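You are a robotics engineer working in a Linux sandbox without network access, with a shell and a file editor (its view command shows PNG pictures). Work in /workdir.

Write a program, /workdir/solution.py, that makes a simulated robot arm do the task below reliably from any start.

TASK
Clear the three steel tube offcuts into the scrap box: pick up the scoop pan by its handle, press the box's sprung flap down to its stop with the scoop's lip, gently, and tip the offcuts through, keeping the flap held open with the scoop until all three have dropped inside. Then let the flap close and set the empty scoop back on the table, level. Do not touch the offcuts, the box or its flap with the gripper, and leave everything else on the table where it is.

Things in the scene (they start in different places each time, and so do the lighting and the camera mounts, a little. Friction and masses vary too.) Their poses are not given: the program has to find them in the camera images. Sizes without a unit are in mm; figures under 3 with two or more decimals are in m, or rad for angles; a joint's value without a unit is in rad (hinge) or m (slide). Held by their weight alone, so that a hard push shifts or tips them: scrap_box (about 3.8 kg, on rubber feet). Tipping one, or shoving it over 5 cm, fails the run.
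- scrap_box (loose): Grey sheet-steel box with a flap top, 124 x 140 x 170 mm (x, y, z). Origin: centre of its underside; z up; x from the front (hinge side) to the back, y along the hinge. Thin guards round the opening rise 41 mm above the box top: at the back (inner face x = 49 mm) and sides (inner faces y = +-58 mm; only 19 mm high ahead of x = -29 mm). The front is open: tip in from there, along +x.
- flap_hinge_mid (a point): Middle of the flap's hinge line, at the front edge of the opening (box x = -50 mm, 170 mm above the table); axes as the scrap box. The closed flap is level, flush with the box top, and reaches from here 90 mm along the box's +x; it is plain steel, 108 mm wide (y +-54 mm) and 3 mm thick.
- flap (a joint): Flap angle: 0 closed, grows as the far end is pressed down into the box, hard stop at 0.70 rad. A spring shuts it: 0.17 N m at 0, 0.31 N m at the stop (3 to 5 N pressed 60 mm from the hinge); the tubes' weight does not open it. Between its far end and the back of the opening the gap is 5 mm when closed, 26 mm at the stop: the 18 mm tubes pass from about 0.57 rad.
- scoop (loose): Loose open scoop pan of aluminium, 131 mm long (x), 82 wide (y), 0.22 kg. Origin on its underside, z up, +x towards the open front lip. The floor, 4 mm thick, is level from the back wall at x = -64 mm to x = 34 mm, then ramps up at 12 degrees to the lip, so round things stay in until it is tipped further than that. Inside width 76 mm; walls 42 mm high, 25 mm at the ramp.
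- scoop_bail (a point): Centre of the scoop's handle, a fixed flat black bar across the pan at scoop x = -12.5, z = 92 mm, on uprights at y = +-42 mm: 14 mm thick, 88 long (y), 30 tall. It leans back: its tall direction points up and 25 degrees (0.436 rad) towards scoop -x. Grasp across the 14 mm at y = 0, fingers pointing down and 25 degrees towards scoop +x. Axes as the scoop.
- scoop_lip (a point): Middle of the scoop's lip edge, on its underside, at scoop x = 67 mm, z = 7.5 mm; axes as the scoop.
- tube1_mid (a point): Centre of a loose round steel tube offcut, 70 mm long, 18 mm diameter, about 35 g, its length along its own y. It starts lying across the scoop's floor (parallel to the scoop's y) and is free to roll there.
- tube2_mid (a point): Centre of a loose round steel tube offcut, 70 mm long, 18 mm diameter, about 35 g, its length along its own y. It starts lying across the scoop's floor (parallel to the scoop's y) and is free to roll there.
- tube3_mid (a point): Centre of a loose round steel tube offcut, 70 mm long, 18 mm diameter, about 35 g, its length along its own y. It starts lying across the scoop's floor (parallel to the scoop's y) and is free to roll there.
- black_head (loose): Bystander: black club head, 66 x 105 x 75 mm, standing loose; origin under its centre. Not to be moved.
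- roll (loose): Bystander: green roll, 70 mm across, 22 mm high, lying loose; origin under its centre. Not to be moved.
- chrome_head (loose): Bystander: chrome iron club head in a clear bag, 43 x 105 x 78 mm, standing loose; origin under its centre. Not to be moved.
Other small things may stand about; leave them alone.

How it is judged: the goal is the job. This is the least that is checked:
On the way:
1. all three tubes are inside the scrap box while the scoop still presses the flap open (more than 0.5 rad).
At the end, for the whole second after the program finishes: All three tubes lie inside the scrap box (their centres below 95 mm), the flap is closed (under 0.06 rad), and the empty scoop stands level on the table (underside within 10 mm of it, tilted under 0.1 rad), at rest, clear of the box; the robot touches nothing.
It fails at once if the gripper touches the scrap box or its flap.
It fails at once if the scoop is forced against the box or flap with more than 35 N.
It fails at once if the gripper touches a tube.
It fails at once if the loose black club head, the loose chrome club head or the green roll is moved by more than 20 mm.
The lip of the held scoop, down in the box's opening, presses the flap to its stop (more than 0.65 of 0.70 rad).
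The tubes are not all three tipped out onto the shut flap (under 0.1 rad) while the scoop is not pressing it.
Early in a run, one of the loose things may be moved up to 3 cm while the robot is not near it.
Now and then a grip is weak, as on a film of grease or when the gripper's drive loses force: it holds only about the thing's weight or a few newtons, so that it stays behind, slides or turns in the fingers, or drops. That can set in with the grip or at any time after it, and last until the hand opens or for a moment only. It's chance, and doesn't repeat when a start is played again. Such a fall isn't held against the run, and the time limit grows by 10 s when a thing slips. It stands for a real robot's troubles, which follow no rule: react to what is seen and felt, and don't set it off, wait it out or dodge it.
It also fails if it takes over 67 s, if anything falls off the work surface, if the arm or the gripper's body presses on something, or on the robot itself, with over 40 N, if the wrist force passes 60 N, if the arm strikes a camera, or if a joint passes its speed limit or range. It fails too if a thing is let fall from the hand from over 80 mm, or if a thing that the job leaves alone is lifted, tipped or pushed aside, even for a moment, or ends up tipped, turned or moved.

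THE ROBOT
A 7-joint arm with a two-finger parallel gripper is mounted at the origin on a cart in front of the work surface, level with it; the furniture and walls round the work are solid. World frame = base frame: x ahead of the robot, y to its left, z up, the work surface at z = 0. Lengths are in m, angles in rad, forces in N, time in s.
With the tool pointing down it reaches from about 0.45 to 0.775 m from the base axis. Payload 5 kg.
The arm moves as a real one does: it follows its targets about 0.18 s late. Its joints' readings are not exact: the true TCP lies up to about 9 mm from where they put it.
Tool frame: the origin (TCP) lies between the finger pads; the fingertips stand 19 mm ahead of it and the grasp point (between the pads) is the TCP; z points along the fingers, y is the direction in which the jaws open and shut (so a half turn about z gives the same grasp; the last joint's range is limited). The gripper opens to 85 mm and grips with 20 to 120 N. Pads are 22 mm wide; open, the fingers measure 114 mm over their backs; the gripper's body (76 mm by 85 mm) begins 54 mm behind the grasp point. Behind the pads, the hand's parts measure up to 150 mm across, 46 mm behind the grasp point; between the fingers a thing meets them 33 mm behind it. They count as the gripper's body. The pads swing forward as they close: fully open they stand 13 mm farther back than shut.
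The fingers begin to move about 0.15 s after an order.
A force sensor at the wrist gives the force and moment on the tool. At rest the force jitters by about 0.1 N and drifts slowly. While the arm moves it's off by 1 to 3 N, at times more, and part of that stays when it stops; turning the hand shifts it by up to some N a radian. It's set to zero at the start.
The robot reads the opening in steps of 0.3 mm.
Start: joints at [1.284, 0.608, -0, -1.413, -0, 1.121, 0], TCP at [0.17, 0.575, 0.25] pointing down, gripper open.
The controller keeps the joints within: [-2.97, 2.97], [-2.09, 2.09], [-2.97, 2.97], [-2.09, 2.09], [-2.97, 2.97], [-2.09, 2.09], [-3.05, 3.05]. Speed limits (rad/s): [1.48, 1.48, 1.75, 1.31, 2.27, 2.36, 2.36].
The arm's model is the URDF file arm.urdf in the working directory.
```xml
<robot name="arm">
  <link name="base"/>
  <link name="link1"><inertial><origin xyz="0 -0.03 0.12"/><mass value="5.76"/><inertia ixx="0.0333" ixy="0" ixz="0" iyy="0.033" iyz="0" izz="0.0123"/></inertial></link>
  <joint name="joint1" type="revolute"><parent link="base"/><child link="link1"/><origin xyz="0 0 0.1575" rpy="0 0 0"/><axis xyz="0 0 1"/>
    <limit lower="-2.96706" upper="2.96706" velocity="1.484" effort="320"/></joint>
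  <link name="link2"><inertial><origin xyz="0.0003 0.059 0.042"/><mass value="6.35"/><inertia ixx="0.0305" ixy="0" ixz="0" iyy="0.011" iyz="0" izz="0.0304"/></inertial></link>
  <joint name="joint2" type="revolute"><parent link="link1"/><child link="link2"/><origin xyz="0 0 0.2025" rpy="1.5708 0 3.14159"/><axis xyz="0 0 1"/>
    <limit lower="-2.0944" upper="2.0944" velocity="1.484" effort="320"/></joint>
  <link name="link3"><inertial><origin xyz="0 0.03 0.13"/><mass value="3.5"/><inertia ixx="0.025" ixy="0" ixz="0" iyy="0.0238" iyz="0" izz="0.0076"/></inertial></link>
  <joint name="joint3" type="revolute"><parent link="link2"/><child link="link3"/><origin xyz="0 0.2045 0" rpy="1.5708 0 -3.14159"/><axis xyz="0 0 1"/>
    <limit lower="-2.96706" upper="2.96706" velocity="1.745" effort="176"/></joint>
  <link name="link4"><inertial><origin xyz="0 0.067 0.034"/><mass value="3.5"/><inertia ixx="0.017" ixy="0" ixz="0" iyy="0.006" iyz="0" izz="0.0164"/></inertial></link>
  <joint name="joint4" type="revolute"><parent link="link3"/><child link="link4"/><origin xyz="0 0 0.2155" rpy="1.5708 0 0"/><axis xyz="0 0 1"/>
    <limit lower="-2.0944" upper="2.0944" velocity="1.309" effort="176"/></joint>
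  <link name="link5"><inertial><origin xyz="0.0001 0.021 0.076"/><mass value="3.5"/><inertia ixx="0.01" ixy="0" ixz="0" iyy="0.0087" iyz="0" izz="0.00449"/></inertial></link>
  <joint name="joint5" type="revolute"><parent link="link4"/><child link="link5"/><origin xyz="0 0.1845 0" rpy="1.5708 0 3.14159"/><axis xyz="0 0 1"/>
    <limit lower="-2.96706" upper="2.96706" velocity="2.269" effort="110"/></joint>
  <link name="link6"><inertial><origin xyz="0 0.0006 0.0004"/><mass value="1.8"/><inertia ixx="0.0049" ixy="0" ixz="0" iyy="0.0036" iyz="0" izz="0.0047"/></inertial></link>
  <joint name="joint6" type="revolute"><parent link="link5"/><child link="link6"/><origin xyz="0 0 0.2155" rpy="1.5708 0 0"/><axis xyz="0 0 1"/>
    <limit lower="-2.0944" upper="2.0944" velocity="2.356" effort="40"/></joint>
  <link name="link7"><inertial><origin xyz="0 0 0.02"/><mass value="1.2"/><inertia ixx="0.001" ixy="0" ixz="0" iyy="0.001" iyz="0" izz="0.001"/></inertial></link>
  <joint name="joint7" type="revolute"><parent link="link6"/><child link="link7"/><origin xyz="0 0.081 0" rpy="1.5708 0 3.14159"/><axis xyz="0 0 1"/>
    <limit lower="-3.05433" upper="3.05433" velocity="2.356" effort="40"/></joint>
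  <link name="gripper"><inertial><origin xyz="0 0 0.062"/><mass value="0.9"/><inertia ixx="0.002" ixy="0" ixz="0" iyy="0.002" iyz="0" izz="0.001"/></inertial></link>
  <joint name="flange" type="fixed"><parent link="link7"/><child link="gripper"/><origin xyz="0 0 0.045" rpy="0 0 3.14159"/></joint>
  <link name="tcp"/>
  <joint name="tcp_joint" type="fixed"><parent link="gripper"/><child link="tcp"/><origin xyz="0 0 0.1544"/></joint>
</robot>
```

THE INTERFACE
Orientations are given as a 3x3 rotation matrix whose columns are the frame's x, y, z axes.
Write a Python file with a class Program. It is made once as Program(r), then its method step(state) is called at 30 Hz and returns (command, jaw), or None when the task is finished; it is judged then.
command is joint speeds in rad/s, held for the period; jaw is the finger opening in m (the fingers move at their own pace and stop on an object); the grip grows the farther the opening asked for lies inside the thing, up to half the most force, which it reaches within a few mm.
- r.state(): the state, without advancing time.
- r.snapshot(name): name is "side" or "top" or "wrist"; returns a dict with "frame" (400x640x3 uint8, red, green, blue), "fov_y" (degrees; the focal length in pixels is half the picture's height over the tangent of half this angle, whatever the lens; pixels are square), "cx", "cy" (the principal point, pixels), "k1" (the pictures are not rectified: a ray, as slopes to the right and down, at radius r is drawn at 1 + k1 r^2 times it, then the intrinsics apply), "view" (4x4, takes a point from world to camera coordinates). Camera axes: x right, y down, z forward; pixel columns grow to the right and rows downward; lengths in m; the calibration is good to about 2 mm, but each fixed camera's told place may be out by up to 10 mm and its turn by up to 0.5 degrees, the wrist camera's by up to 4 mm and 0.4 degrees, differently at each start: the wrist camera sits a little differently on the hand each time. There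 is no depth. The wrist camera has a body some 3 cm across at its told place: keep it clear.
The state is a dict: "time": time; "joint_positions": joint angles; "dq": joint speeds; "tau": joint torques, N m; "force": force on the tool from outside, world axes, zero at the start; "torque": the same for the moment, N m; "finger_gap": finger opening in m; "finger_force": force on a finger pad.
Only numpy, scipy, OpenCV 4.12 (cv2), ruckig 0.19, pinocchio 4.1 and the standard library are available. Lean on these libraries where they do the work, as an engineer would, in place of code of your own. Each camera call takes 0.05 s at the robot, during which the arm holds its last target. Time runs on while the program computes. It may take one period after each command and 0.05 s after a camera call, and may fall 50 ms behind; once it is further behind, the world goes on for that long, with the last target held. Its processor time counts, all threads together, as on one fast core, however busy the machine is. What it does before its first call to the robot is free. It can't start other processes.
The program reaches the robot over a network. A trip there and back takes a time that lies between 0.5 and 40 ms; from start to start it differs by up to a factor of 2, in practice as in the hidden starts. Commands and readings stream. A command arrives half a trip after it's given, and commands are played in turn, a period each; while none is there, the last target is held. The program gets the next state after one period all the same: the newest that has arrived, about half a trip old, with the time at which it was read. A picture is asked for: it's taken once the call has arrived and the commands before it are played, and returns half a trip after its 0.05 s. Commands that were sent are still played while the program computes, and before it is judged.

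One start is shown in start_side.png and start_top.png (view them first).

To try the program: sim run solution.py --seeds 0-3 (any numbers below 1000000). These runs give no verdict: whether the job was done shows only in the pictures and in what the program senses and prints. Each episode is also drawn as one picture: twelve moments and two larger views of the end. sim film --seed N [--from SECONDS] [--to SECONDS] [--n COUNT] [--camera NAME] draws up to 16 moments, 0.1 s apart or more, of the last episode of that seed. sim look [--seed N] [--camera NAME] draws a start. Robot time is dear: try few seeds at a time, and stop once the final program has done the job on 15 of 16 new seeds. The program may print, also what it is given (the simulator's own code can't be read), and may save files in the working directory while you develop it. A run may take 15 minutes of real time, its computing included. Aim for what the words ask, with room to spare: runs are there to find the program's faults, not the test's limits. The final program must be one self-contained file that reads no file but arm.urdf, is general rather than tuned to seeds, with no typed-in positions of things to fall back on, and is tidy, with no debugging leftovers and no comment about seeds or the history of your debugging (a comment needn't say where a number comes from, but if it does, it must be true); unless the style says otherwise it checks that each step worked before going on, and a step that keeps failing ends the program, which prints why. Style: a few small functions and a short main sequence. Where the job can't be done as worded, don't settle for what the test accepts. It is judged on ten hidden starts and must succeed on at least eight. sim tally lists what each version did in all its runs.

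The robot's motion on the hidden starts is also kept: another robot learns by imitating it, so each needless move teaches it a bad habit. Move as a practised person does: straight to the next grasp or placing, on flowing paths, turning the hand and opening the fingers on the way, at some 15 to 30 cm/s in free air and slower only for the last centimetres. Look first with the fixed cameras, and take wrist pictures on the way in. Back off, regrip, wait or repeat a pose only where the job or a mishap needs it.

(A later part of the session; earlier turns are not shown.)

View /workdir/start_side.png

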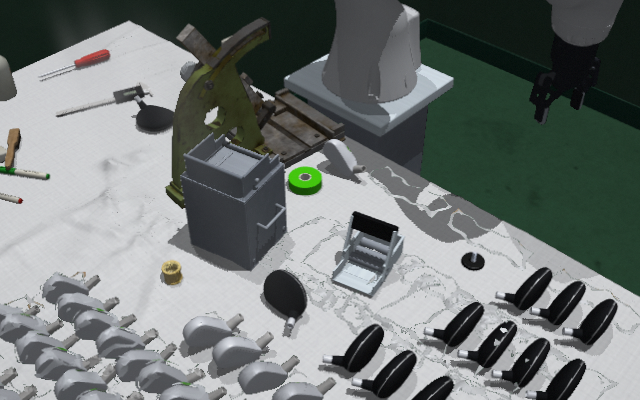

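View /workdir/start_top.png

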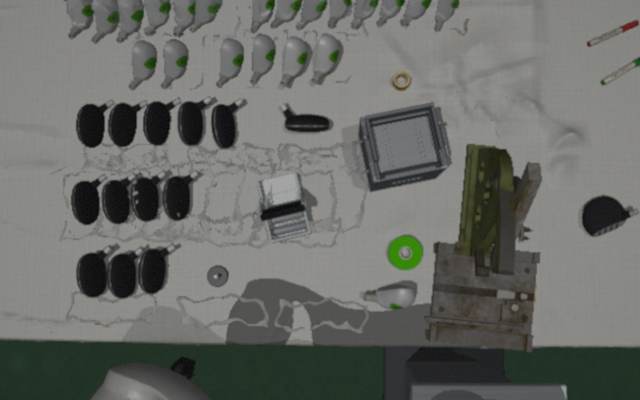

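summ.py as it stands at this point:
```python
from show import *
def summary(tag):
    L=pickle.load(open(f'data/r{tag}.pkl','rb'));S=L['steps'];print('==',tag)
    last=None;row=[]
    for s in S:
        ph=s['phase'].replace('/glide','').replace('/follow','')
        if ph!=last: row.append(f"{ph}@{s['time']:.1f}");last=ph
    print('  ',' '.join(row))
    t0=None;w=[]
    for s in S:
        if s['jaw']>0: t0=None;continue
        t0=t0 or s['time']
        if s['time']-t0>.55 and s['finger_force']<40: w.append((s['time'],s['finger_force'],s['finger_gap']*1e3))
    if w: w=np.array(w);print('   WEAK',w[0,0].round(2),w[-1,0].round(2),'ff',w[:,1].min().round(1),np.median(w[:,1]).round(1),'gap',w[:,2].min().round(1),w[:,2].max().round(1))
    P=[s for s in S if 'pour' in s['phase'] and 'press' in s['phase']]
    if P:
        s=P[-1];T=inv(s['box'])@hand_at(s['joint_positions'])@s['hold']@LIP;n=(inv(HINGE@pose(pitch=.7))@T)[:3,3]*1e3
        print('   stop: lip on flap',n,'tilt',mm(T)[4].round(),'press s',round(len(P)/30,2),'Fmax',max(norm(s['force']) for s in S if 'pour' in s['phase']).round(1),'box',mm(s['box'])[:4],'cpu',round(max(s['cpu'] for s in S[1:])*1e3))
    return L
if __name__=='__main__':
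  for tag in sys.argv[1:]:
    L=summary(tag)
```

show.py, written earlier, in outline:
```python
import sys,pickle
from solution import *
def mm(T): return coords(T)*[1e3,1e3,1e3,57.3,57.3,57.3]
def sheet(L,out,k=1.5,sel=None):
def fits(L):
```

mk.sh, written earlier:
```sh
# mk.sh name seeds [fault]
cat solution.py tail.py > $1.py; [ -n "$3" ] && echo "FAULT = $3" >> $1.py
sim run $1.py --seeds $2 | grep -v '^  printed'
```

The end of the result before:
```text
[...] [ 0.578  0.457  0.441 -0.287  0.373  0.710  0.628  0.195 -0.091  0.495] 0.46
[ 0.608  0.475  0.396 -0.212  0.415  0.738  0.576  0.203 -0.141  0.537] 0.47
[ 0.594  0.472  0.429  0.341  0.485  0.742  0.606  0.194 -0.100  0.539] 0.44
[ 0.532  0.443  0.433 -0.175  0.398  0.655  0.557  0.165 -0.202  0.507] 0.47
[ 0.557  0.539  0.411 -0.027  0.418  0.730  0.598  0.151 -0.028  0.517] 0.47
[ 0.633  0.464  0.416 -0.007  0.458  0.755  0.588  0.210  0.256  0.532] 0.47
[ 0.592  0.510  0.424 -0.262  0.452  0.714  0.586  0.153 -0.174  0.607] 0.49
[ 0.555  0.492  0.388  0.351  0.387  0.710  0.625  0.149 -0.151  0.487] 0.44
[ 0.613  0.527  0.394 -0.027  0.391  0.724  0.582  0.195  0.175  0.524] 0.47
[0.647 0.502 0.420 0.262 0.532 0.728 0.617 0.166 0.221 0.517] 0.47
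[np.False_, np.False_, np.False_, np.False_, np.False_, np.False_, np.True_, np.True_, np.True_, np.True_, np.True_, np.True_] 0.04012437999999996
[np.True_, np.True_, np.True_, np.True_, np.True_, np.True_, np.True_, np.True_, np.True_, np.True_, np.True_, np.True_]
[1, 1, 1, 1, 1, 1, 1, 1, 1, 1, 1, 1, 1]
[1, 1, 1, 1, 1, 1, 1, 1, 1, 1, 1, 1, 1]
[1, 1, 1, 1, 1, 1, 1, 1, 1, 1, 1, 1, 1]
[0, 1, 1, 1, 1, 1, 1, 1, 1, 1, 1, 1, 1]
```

```bash
cd /workdir; mkdir -p old; mv data/r*.pkl old/; sh mk.sh dev 100-111 > out.txt; grep -v drawn out.txt; python summ.py $(grep ' log ' out.txt | awk '{print $2}') | grep -v pick_up
```

```text
seed 100: ran (17.82 s, 0.45 s of it while the program computed)
  peaks (forces smoothed over 0.04 s; joint_speed as a share of its limit): {'wrist_N': 9.92, 'joint_speed': 0.66}
    log 2550646
seed 101: ran (17.76 s, 0.44 s of it while the program computed)
  peaks (forces smoothed over 0.04 s; joint_speed as a share of its limit): {'wrist_N': 10.05, 'joint_speed': 0.66}
    log 22912549
seed 102: ran (18.09 s, 0.47 s of it while the program computed)
  peaks (forces smoothed over 0.04 s; joint_speed as a share of its limit): {'wrist_N': 8.78, 'joint_speed': 0.54}
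    log 62268404
seed 103: ran (17.92 s, 0.48 s of it while the program computed)
  peaks (forces smoothed over 0.04 s; joint_speed as a share of its limit): {'wrist_N': 10.9, 'joint_speed': 0.56}
    log 6342226
seed 104: ran (16.98 s, 0.46 s of it while the program computed)
  peaks (forces smoothed over 0.04 s; joint_speed as a share of its limit): {'wrist_N': 10.35, 'joint_speed': 0.6}
    log 98438367
seed 105: ran (17.46 s, 0.47 s of it while the program computed)
  peaks (forces smoothed over 0.04 s; joint_speed as a share of its limit): {'wrist_N': 10.23, 'joint_speed': 0.78}
    log 9322131
seed 106: ran (17.77 s, 0.47 s of it while the program computed)
  peaks (forces smoothed over 0.04 s; joint_speed as a share of its limit): {'wrist_N': 8.78, 'joint_speed': 0.68}
    log 62705255
seed 107: ran (18.12 s, 0.47 s of it while the program computed)
  peaks (forces smoothed over 0.04 s; joint_speed as a share of its limit): {'wrist_N': 10.28, 'joint_speed': 0.64}
    log 87452336
seed 108: ran (17.66 s, 0.48 s of it while the program computed)
  peaks (forces smoothed over 0.04 s; joint_speed as a share of its limit): {'wrist_N': 9.29, 'joint_speed': 0.65}
    log 21774897
seed 109: ran (17.87 s, 0.47 s of it while the program computed)
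  peaks (forces smoothed over 0.04 s; joint_speed as a share of its limit): {'wrist_N': 11.15, 'joint_speed': 0.63}
    log 91790956
seed 110: ran (18.07 s, 0.5 s of it while the program computed)
  peaks (forces smoothed over 0.04 s; joint_speed as a share of its limit): {'wrist_N': 9.92, 'joint_speed': 0.7}
    log 10237837
seed 111: stopped at 67.00 s: out of time (67.0 s, 0.47 s of it while the program computed)
  peaks (forces smoothed over 0.04 s; joint_speed as a share of its limit): {'wrist_N': 10.14, 'joint_speed': 0.56}
    log 30824929
    At 16.8 s: the flap is not shut and clear
    At 31.8 s: the flap is not shut and clear
    At 46.8 s: the flap is not shut and clear
    At 61.8 s: the flap is not shut and clear
12 run
== 2550646
   stop: lip on flap [58.9  0.1 -4.2] tilt 54.0 press s 0.93 Fmax 10.7 box [636.3 188.6   2.3 -12.2] cpu 69
== 22912549
   WEAK 12.81 12.84 ff 17.9 20.0 gap 13.7 13.7
   stop: lip on flap [59.3  0.0 -4.7] tilt 55.0 press s 1.0 Fmax 10.9 box [610.8 153.9   4.4   3.9] cpu 62
== 62268404
   stop: lip on flap [59.3  0.0 -7.5] tilt 55.0 press s 1.4 Fmax 9.8 box [558.1 170.3  -0.1  -4.6] cpu 66
== 6342226
   stop: lip on flap [59.3  0.1 -6.9] tilt 55.0 press s 1.33 Fmax 11.7 box [562.9 136.1   4.3   1.4] cpu 66
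== 98438367
   stop: lip on flap [59.3  0.0 -3.4] tilt 55.0 press s 0.83 Fmax 11.4 box [603.9 163.8   4.3  -9.6] cpu 69
== 9322131
   stop: lip on flap [58.6  0.1 -7.1] tilt 52.0 press s 1.4 Fmax 11.1 box [626.3 223.8   5.3   1.6] cpu 80
== 62705255
   stop: lip on flap [59.3 -0.0 -4.9] tilt 55.0 press s 1.03 Fmax 9.9 box [610.2 185.0   4.2   2.2] cpu 72
== 87452336
   stop: lip on flap [59.3  0.1 -7.7] tilt 55.0 press s 1.43 Fmax 11.4 box [602.6 139.1   2.9   8.0] cpu 69
== 21774897
   stop: lip on flap [59.3  0.0 -5.9] tilt 55.0 press s 1.17 Fmax 9.9 box [607.8 160.3   1.1  -3.2] cpu 69
== 91790956
   stop: lip on flap [59.3  0.0 -7.2] tilt 55.0 press s 1.37 Fmax 12.2 box [595.4 184.8   4.9  -3.9] cpu 76
== 10237837
   stop: lip on flap [58.6  0.1 -5.5] tilt 52.0 press s 1.17 Fmax 10.5 box [647.3 143.3   5.9   1.1] cpu 74
Traceback (most recent call last):
  File "/workdir/summ.py", line 22, in <module>
    L=summary(tag)
  File "/workdir/summ.py", line 3, in summary
    L=pickle.load(open(f'data/r{tag}.pkl','rb'));S=L['steps'];print('==',tag)
                  ~~~~^^^^^^^^^^^^^^^^^^^^^^^^^
FileNotFoundError: [Errno 2] No such file or directory: 'data/r30824929.pkl'
```

View /workdir/pics/film_43_111.png

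```bash
cd /workdir; grep 111 out.txt; cat > flap.py <<'E'
from show import *
import glob
I=[]
for fn in sorted(glob.glob('data/r*.pkl'))+sorted(glob.glob('old/r*.pkl')):
    L=pickle.load(open(fn,'rb'));T=[s for s in L['shots'][3:] if s['name']=='top']
    if len(T)<2: continue
    P=[]
    for sh in (T[0],T[-1]):
        top=Picture(sh);B,sc=search(BOX,L['steps'][-1]['box'],top,level(.051,.1),ON_TABLE)
        x, y = np.mgrid[-.04:.038:.002, -.04:.04:.002];P.append(top.sample(apply(B, np.dstack([x, y, 0*x+.17]))))
    c=P[1]-P[0];print(fn,np.mean(abs(c-np.median(c))>.15).round(3),np.median(c).round(2))
    I.append(cv2.resize(np.hstack([np.exp(P[0])-25,np.exp(P[1])-25,128+300*c,0*c[:,:4]]).clip(0,255).astype('u1'),None,fx=4,fy=4))
I+=[0*I[0]]*(-len(I)%4);cv2.imwrite('pics/a.png',np.vstack([np.hstack(I[i:i+4]) for i in range(0,len(I),4)]))
E
python flap.py
```

View /workdir/pics/a.png

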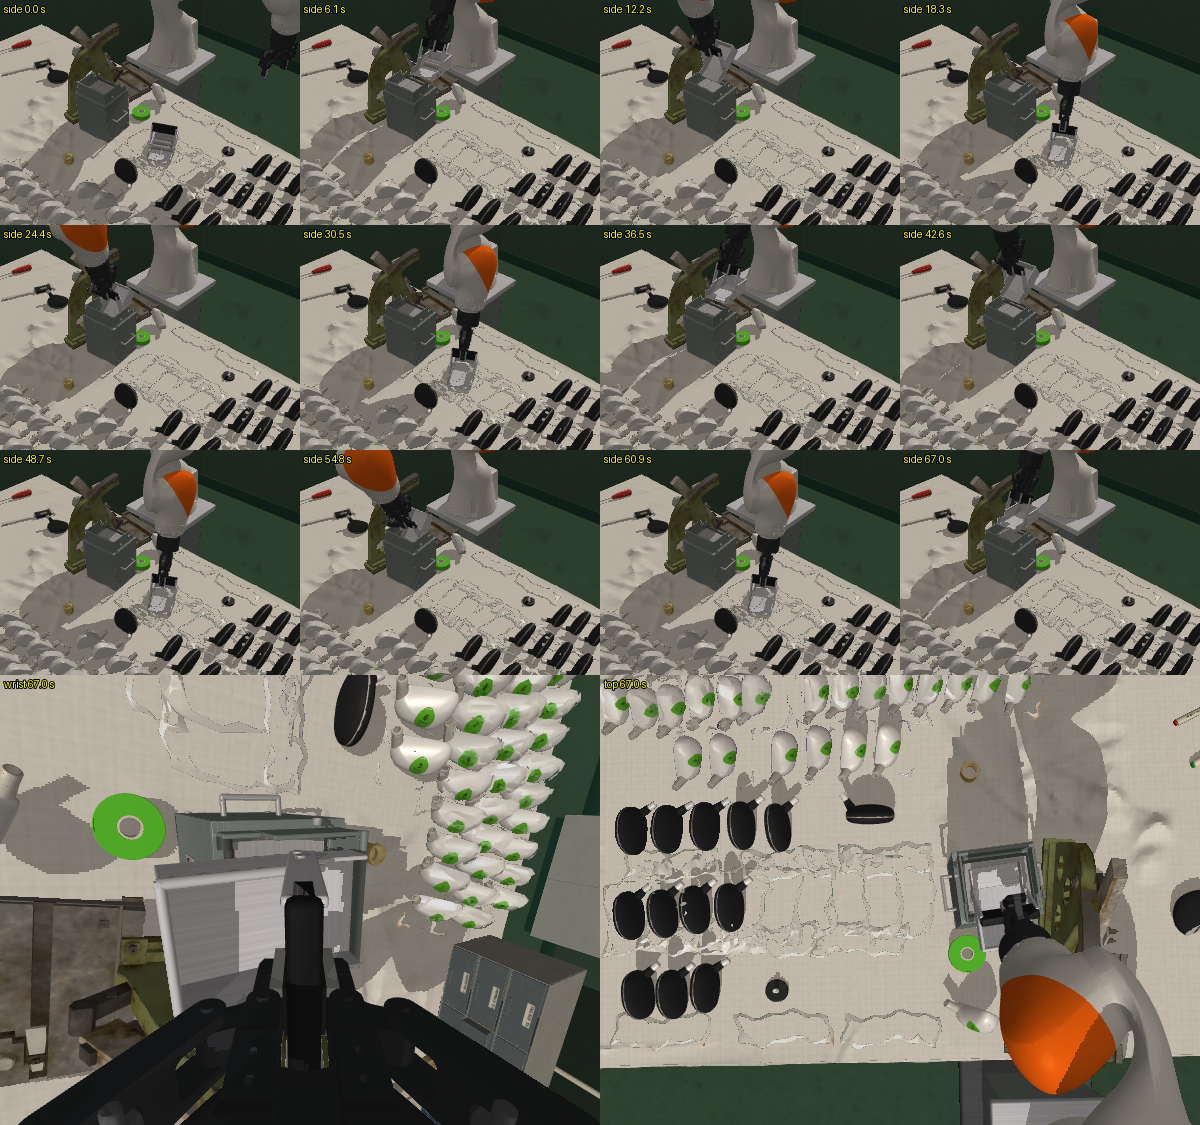

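```text
seed 111: stopped at 67.00 s: out of time (67.0 s, 0.47 s of it while the program computed)
seed 111 drawn, picture: /workdir/pics/film_43_111.png
data/r10237837.pkl 0.0 -0.0
data/r21774897.pkl 0.0 -0.0
data/r22912549.pkl 0.0 0.0
data/r2550646.pkl 0.0 0.0
data/r62268404.pkl 0.0 0.0
data/r62705255.pkl 0.0 0.0
data/r6342226.pkl 0.0 0.0
data/r87452336.pkl 0.001 -0.0
data/r91790956.pkl 0.0 0.0
data/r9322131.pkl 0.0 -0.0
data/r98438367.pkl 0.0 0.0
old/r12164029.pkl 0.0 0.0
old/r14019447.pkl 0.0 -0.0
old/r19510147.pkl 0.0 0.0
old/r24180781.pkl 0.0 -0.0
old/r2603451.pkl 0.0 -0.01
old/r33767289.pkl 0.0 -0.0
old/r42979856.pkl 0.0 0.0
old/r5678129.pkl 0.0 0.0
old/r74327356.pkl 0.0 0.0
old/r79053413.pkl 0.0 -0.0
old/r79967486.pkl 0.0 -0.0
old/r80537156.pkl 0.0 -0.0
old/r87467124.pkl 0.0 0.01
old/r88449916.pkl 0.0 0.0
```

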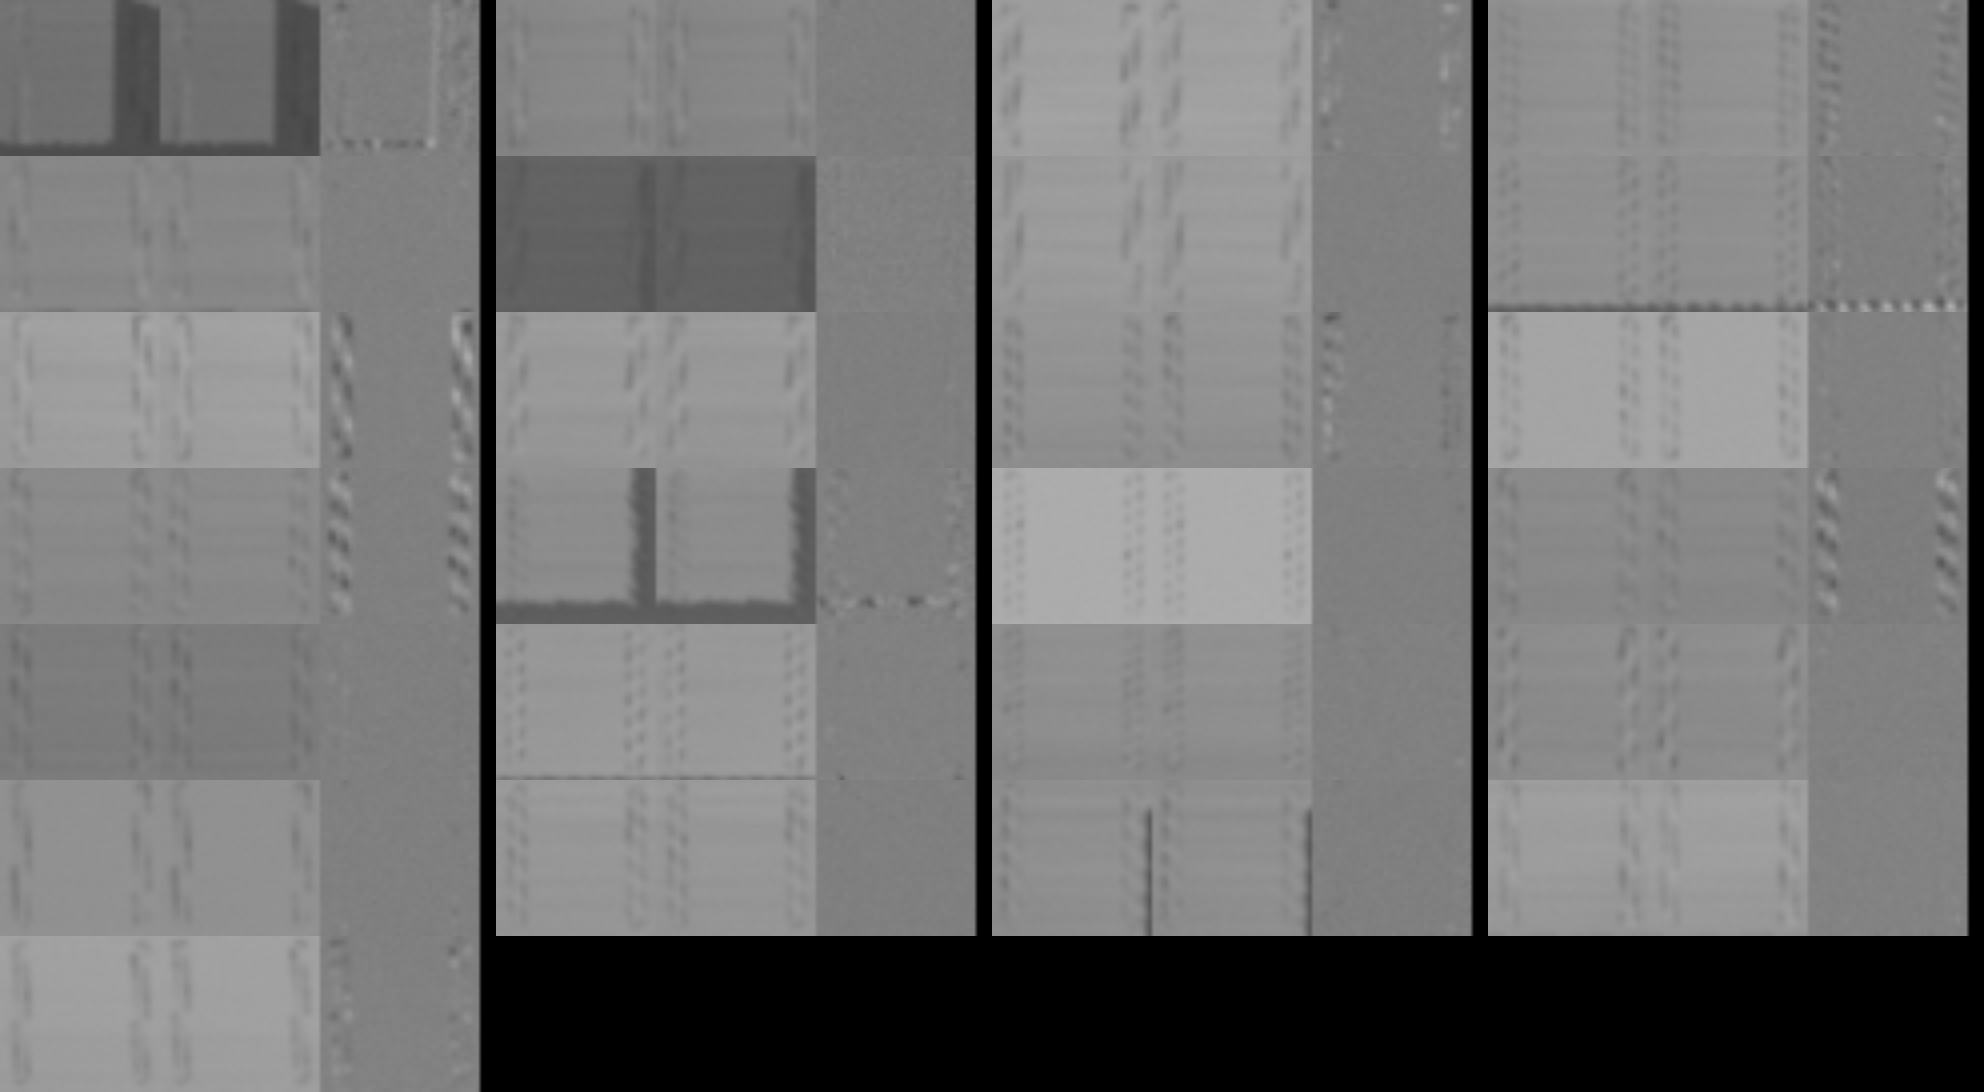

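```bash
cd /workdir; mv data/r*.pkl old/; cat solution.py tail.py > d0.py; echo "ATTEMPTS=1" >> d0.py; cp d0.py d1.py; cat >> d1.py <<'E'
def _half(self):
    self.grasped=None
    yield from self.follow(lambda s: self.box @ pour_path(.62*s, .95), 1.8)
    yield from self.wait(.5)
    self.look_at_hold(); self.emptied=True
_P.pour=_half
E
sim run d0.py --seeds 111 & sim run d1.py --seeds 111 & sim run d1.py --seeds 102-103; wait
python - <<'E'
from show import *
import glob
I=[]
for fn in sorted(glob.glob('data/r*.pkl')):
    L=pickle.load(open(fn,'rb'));T=[s for s in L['shots'][3:] if s['name']=='top'];P=[]
    for sh in (T[0],T[-1]):
        top=Picture(sh);B,sc=search(BOX,L['steps'][-1]['box'],top,level(.051,.1),ON_TABLE);print(fn,mm(B),sc)
        x, y = np.mgrid[-.07:.07:.0005, -.08:.08:.0005];P.append(cv2.cvtColor((1.3*(np.exp(top.sample(apply(B, np.dstack([x, y, 0*x+.175]))))-25)).clip(0,255).astype('u1'),8))
    W=[s for s in L['shots'] if s['name']=='wrist' and 8<s['t']<12][-1]
    P.append(cv2.resize(W['frame'][110:280,280:480,::-1],(330,280)));P.append(cv2.resize(P[-1],(330,280)))
    I.append(np.hstack(P[:3]))
cv2.imwrite('pics/a.png',cv2.resize(np.vstack(I),None,fx=1.4,fy=1.4))
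E
```

View /workdir/pics/a.png

```text
seed 102: ran (16.32 s, 0.47 s of it while the program computed)
  peaks (forces smoothed over 0.04 s; joint_speed as a share of its limit): {'wrist_N': 5.1, 'joint_speed': 0.4}
  printed:
    log 96733594
seed 111: ran (16.49 s, 0.47 s of it while the program computed)
  peaks (forces smoothed over 0.04 s; joint_speed as a share of its limit): {'wrist_N': 7.55, 'joint_speed': 0.42}
  printed:
    log 23871453
    At 15.1 s: the flap is not shut and clear
    Stopped: 1 tries went wrong
seed 111: ran (18.22 s, 0.46 s of it while the program computed)
  peaks (forces smoothed over 0.04 s; joint_speed as a share of its limit): {'wrist_N': 9.2, 'joint_speed': 0.56}
  printed:
    log 65152052
    At 16.8 s: the flap is not shut and clear
    Stopped: 1 tries went wrong
seed 103: ran (16.17 s, 0.46 s of it while the program computed)
  peaks (forces smoothed over 0.04 s; joint_speed as a share of its limit): {'wrist_N': 10.26, 'joint_speed': 0.43}
  printed:
    log 94283474
seed 111 drawn, picture: /workdir/pics/film_45_111.png
1 run
seed 111 drawn, picture: /workdir/pics/film_44_111.png
1 run
seed 102 drawn, picture: /workdir/pics/film_47_102.png
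seed 103 drawn, picture: /workdir/pics/film_47_103.png
2 run
data/r23871453.pkl [542.8 144.9   3.8   6.2  -0.0  -0.0] 0.68212646
data/r23871453.pkl [543.0 145.0   3.8   6.0  -0.0  -0.0] 0.67032903
data/r65152052.pkl [542.9 145.0   4.1   6.2  -0.0  -0.0] 0.68282586
data/r65152052.pkl [543.0 145.1   4.1   5.8  -0.0  -0.0] 0.6716312
data/r94283474.pkl [553.1 156.6   4.2   2.3  -0.0   0.0] 0.73480135
data/r94283474.pkl [553.1 156.7   4.2   2.3  -0.0   0.0] 0.72776425
data/r96733594.pkl [558.3 174.0   0.3  -4.2  -0.0  -0.0] 0.7020951
data/r96733594.pkl [558.4 174.0   0.3  -4.2  -0.0  -0.0] 0.70299846
```

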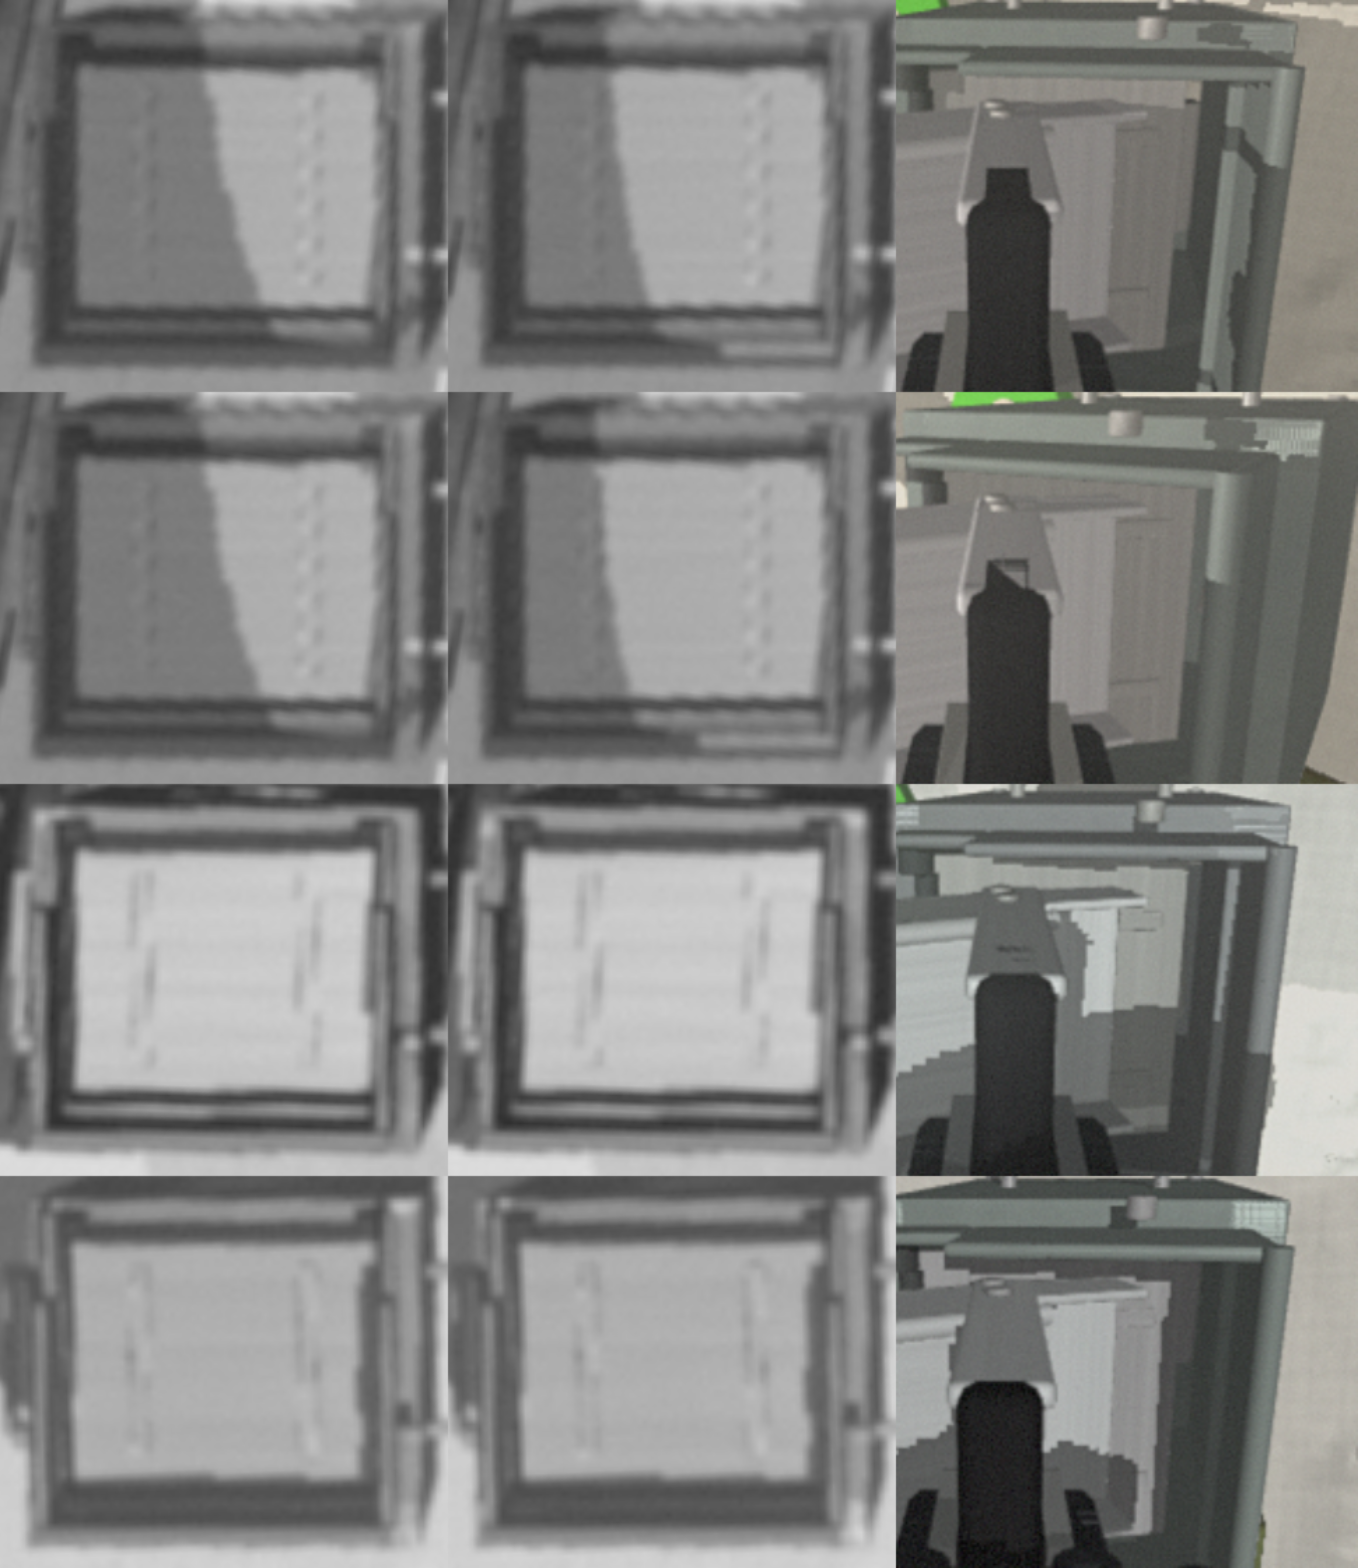

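```bash
cd /workdir; sim film --seed 103 --from 7.9 --to 9.5 --n 16 --camera wrist; python show.py 94283474 7.6 10 3 b | tail -24 | cut -c1-130
```

View /workdir/pics/film_47_103.png

```text
picture: /workdir/pics/part_1_103.png
7.63 _half/follow/go        [ 18.4  -0.3 183.1  -0.0   0.9  -0.1] F [-0.4 -0.7 -3.0] M [-4.2 69.7  1.5] gap 13.1 ff 63 cpu 0
7.73 _half/follow/go        [ 18.6  -0.4 181.1  -0.1   2.7  -0.1] F [-0.9  0.0 -2.7] M [-4.0 62.0  0.6] gap 13.1 ff 63 cpu 0
7.83 _half/follow/go        [ 18.6  -0.5 178.6  -0.1   4.7  -0.1] F [-1.3 -0.3 -1.9] M [-7.2 59.6  0.4] gap 13.1 ff 63 cpu 0
7.93 _half/follow/go        [ 18.4  -0.6 175.7  -0.1   7.1  -0.1] F [-0.4 -0.4 -2.3] M [-4.4 51.2 -1.1] gap 13.1 ff 63 cpu 0
8.03 _half/follow/go        [ 18.2  -0.6 172.7  -0.1   9.7  -0.1] F [-0.8  0.1 -1.7] M [-2.4 43.0  0.8] gap 13.1 ff 63 cpu 0
8.13 _half/follow/go        [ 17.6  -0.5 169.5  -0.1  12.5  -0.1] F [-0.9 -0.2 -3.5] M [-1.4 36.0  2.3] gap 13.1 ff 62 cpu 0
8.23 _half/follow/go        [ 17.2  -0.4 166.5  -0.1  15.3  -0.1] F [-0.1 -0.9  0.6] M [-11.0 -12.9   3.7] gap 13.1 ff 64 cpu 0
8.33 _half/follow/go        [ 16.4  -0.3 163.4  -0.1  18.2  -0.1] F [-0.4 -0.9  0.0] M [-12.6 -14.7   1.2] gap 13.1 ff 65 cpu 0
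8.43 _half/follow/go        [ 15.5  -0.2 160.4  -0.1  21.0  -0.1] F [ 0.9 -0.7  0.5] M [-15.1 -20.1   2.7] gap 13.1 ff 65 cpu 0
8.53 _half/follow/go        [ 14.4  -0.2 157.7  -0.1  23.6  -0.1] F [1.4 0.8 0.7] M [-15.4 -30.8   2.8] gap 13.1 ff 65 cpu 0
8.63 _half/follow/go        [ 13.4  -0.1 155.2  -0.0  26.1  -0.0] F [ 1.2 -0.4 -0.6] M [-14.2 -34.1   3.7] gap 13.1 ff 65 cpu 0
8.73 _half/follow/go        [ 12.3  -0.1 153.1  -0.0  28.3  -0.0] F [ 0.7 -0.1  0.0] M [-15.3 -38.3   2.7] gap 13.1 ff 65 cpu 0
8.83 _half/follow/go        [ 11.4   0.0 151.3  -0.0  30.1  -0.0] F [ 1.3  0.3 -0.2] M [-13.3 -55.9   4.1] gap 13.1 ff 65 cpu 0
8.93 _half/follow/go        [ 10.7  -0.0 150.0  -0.0  31.5  -0.0] F [0.8 0.0 0.9] M [-10.8 -50.7   2.4] gap 13.1 ff 66 cpu 0
9.03 _half/wait/go          [ 10.2   0.0 149.3  -0.0  32.4  -0.0] F [1.7 0.1 1.5] M [ -9.4 -62.1   3.5] gap 13.1 ff 66 cpu 0
9.13 _half/wait/go          [  9.9   0.0 148.8  -0.0  32.8   0.0] F [1.2 0.7 1.2] M [  4.0 -59.6   1.1] gap 13.1 ff 68 cpu 0
9.23 _half/wait/go          [  9.8   0.0 148.7   0.0  33.0   0.0] F [1.6 0.0 1.2] M [  1.8 -62.2   0.7] gap 13.1 ff 68 cpu 0
9.33 _half/wait/go          [  9.8   0.0 148.7   0.0  33.0   0.0] F [1.3 0.2 1.2] M [ -0.0 -65.1   2.6] gap 13.1 ff 68 cpu 0
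9.43 _half/wait/go          [  9.8   0.0 148.7  -0.0  33.1   0.0] F [1.3 0.1 1.1] M [ -8.0 -66.3   3.6] gap 13.1 ff 68 cpu 0
9.59 t_down/glide/follow/go [ 10.1  -1.5 149.2  -0.4  33.0  -1.0] F [ 1.2 -0.0  1.0] M [ -9.8 -64.6   2.5] gap 13.1 ff 68 cpu 0
9.69 t_down/glide/follow/go [ 10.1  -1.4 149.3  -0.4  33.0  -1.0] F [1.2 0.3 0.7] M [ -5.9 -65.1   2.4] gap 13.1 ff 68 cpu 0
9.79 t_down/glide/follow/go [ 10.0  -1.5 150.7  -0.4  32.8  -1.0] F [ 1.0 -0.1  0.6] M [ -4.0 -61.5   2.6] gap 13.1 ff 68 cpu 0
9.89 t_down/glide/follow/go [ 10.0  -1.5 154.4  -0.3  32.4  -1.0] F [1.6 0.4 0.0] M [ -5.4 -54.2   1.5] gap 13.1 ff 68 cpu 0
9.99 t_down/glide/follow/go [ 10.0  -1.5 160.8  -0.3  31.7  -1.0] F [1.7 0.0 0.0] M [ -5.1 -41.7   0.6] gap 13.1 ff 68 cpu 0
```

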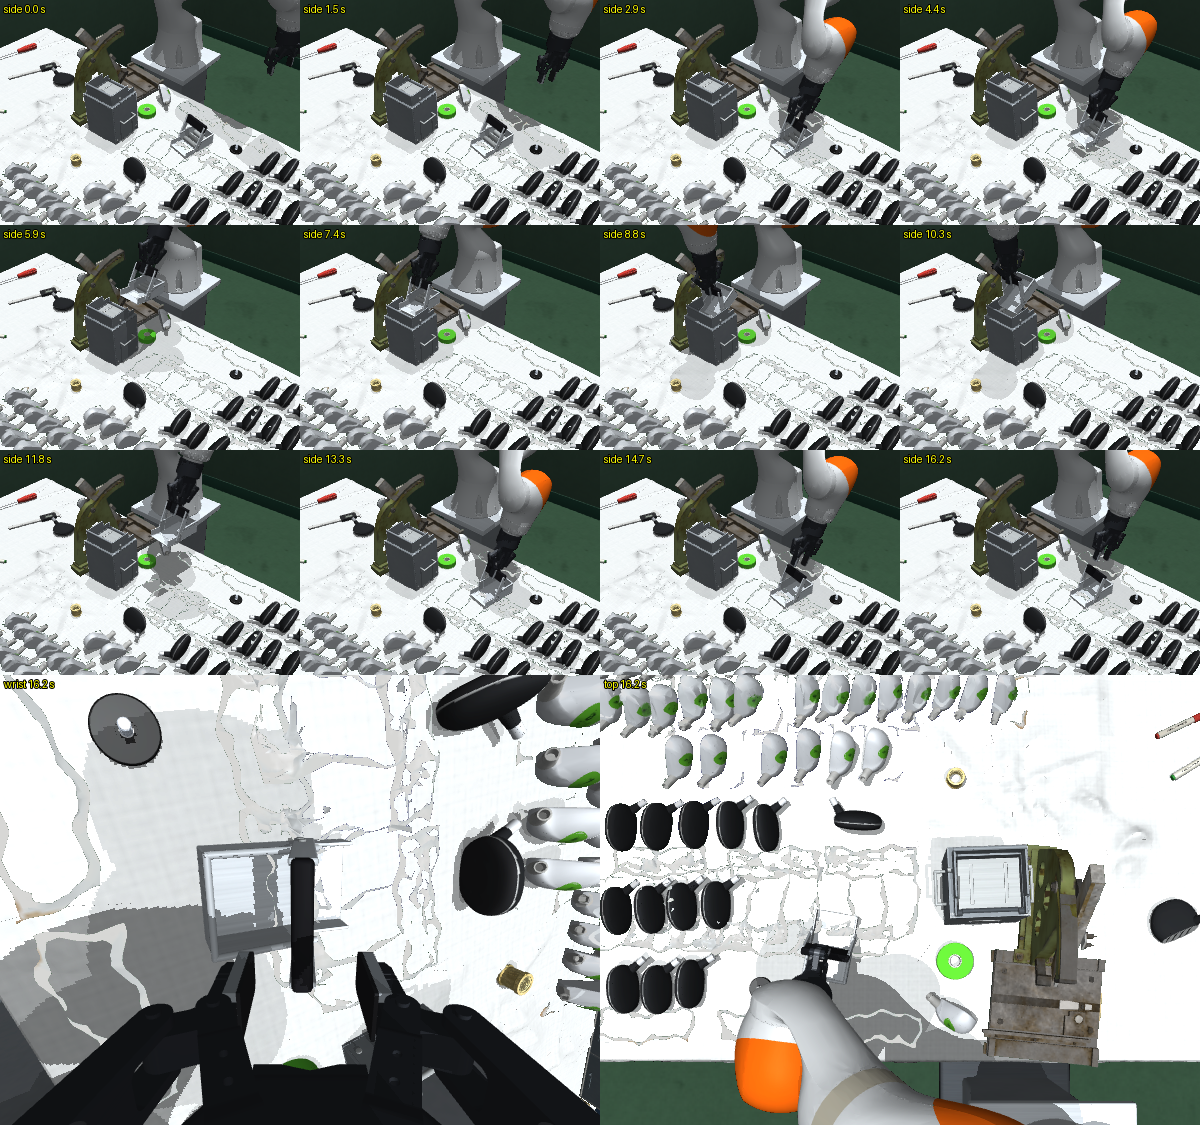

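View /workdir/pics/part_1_103.png

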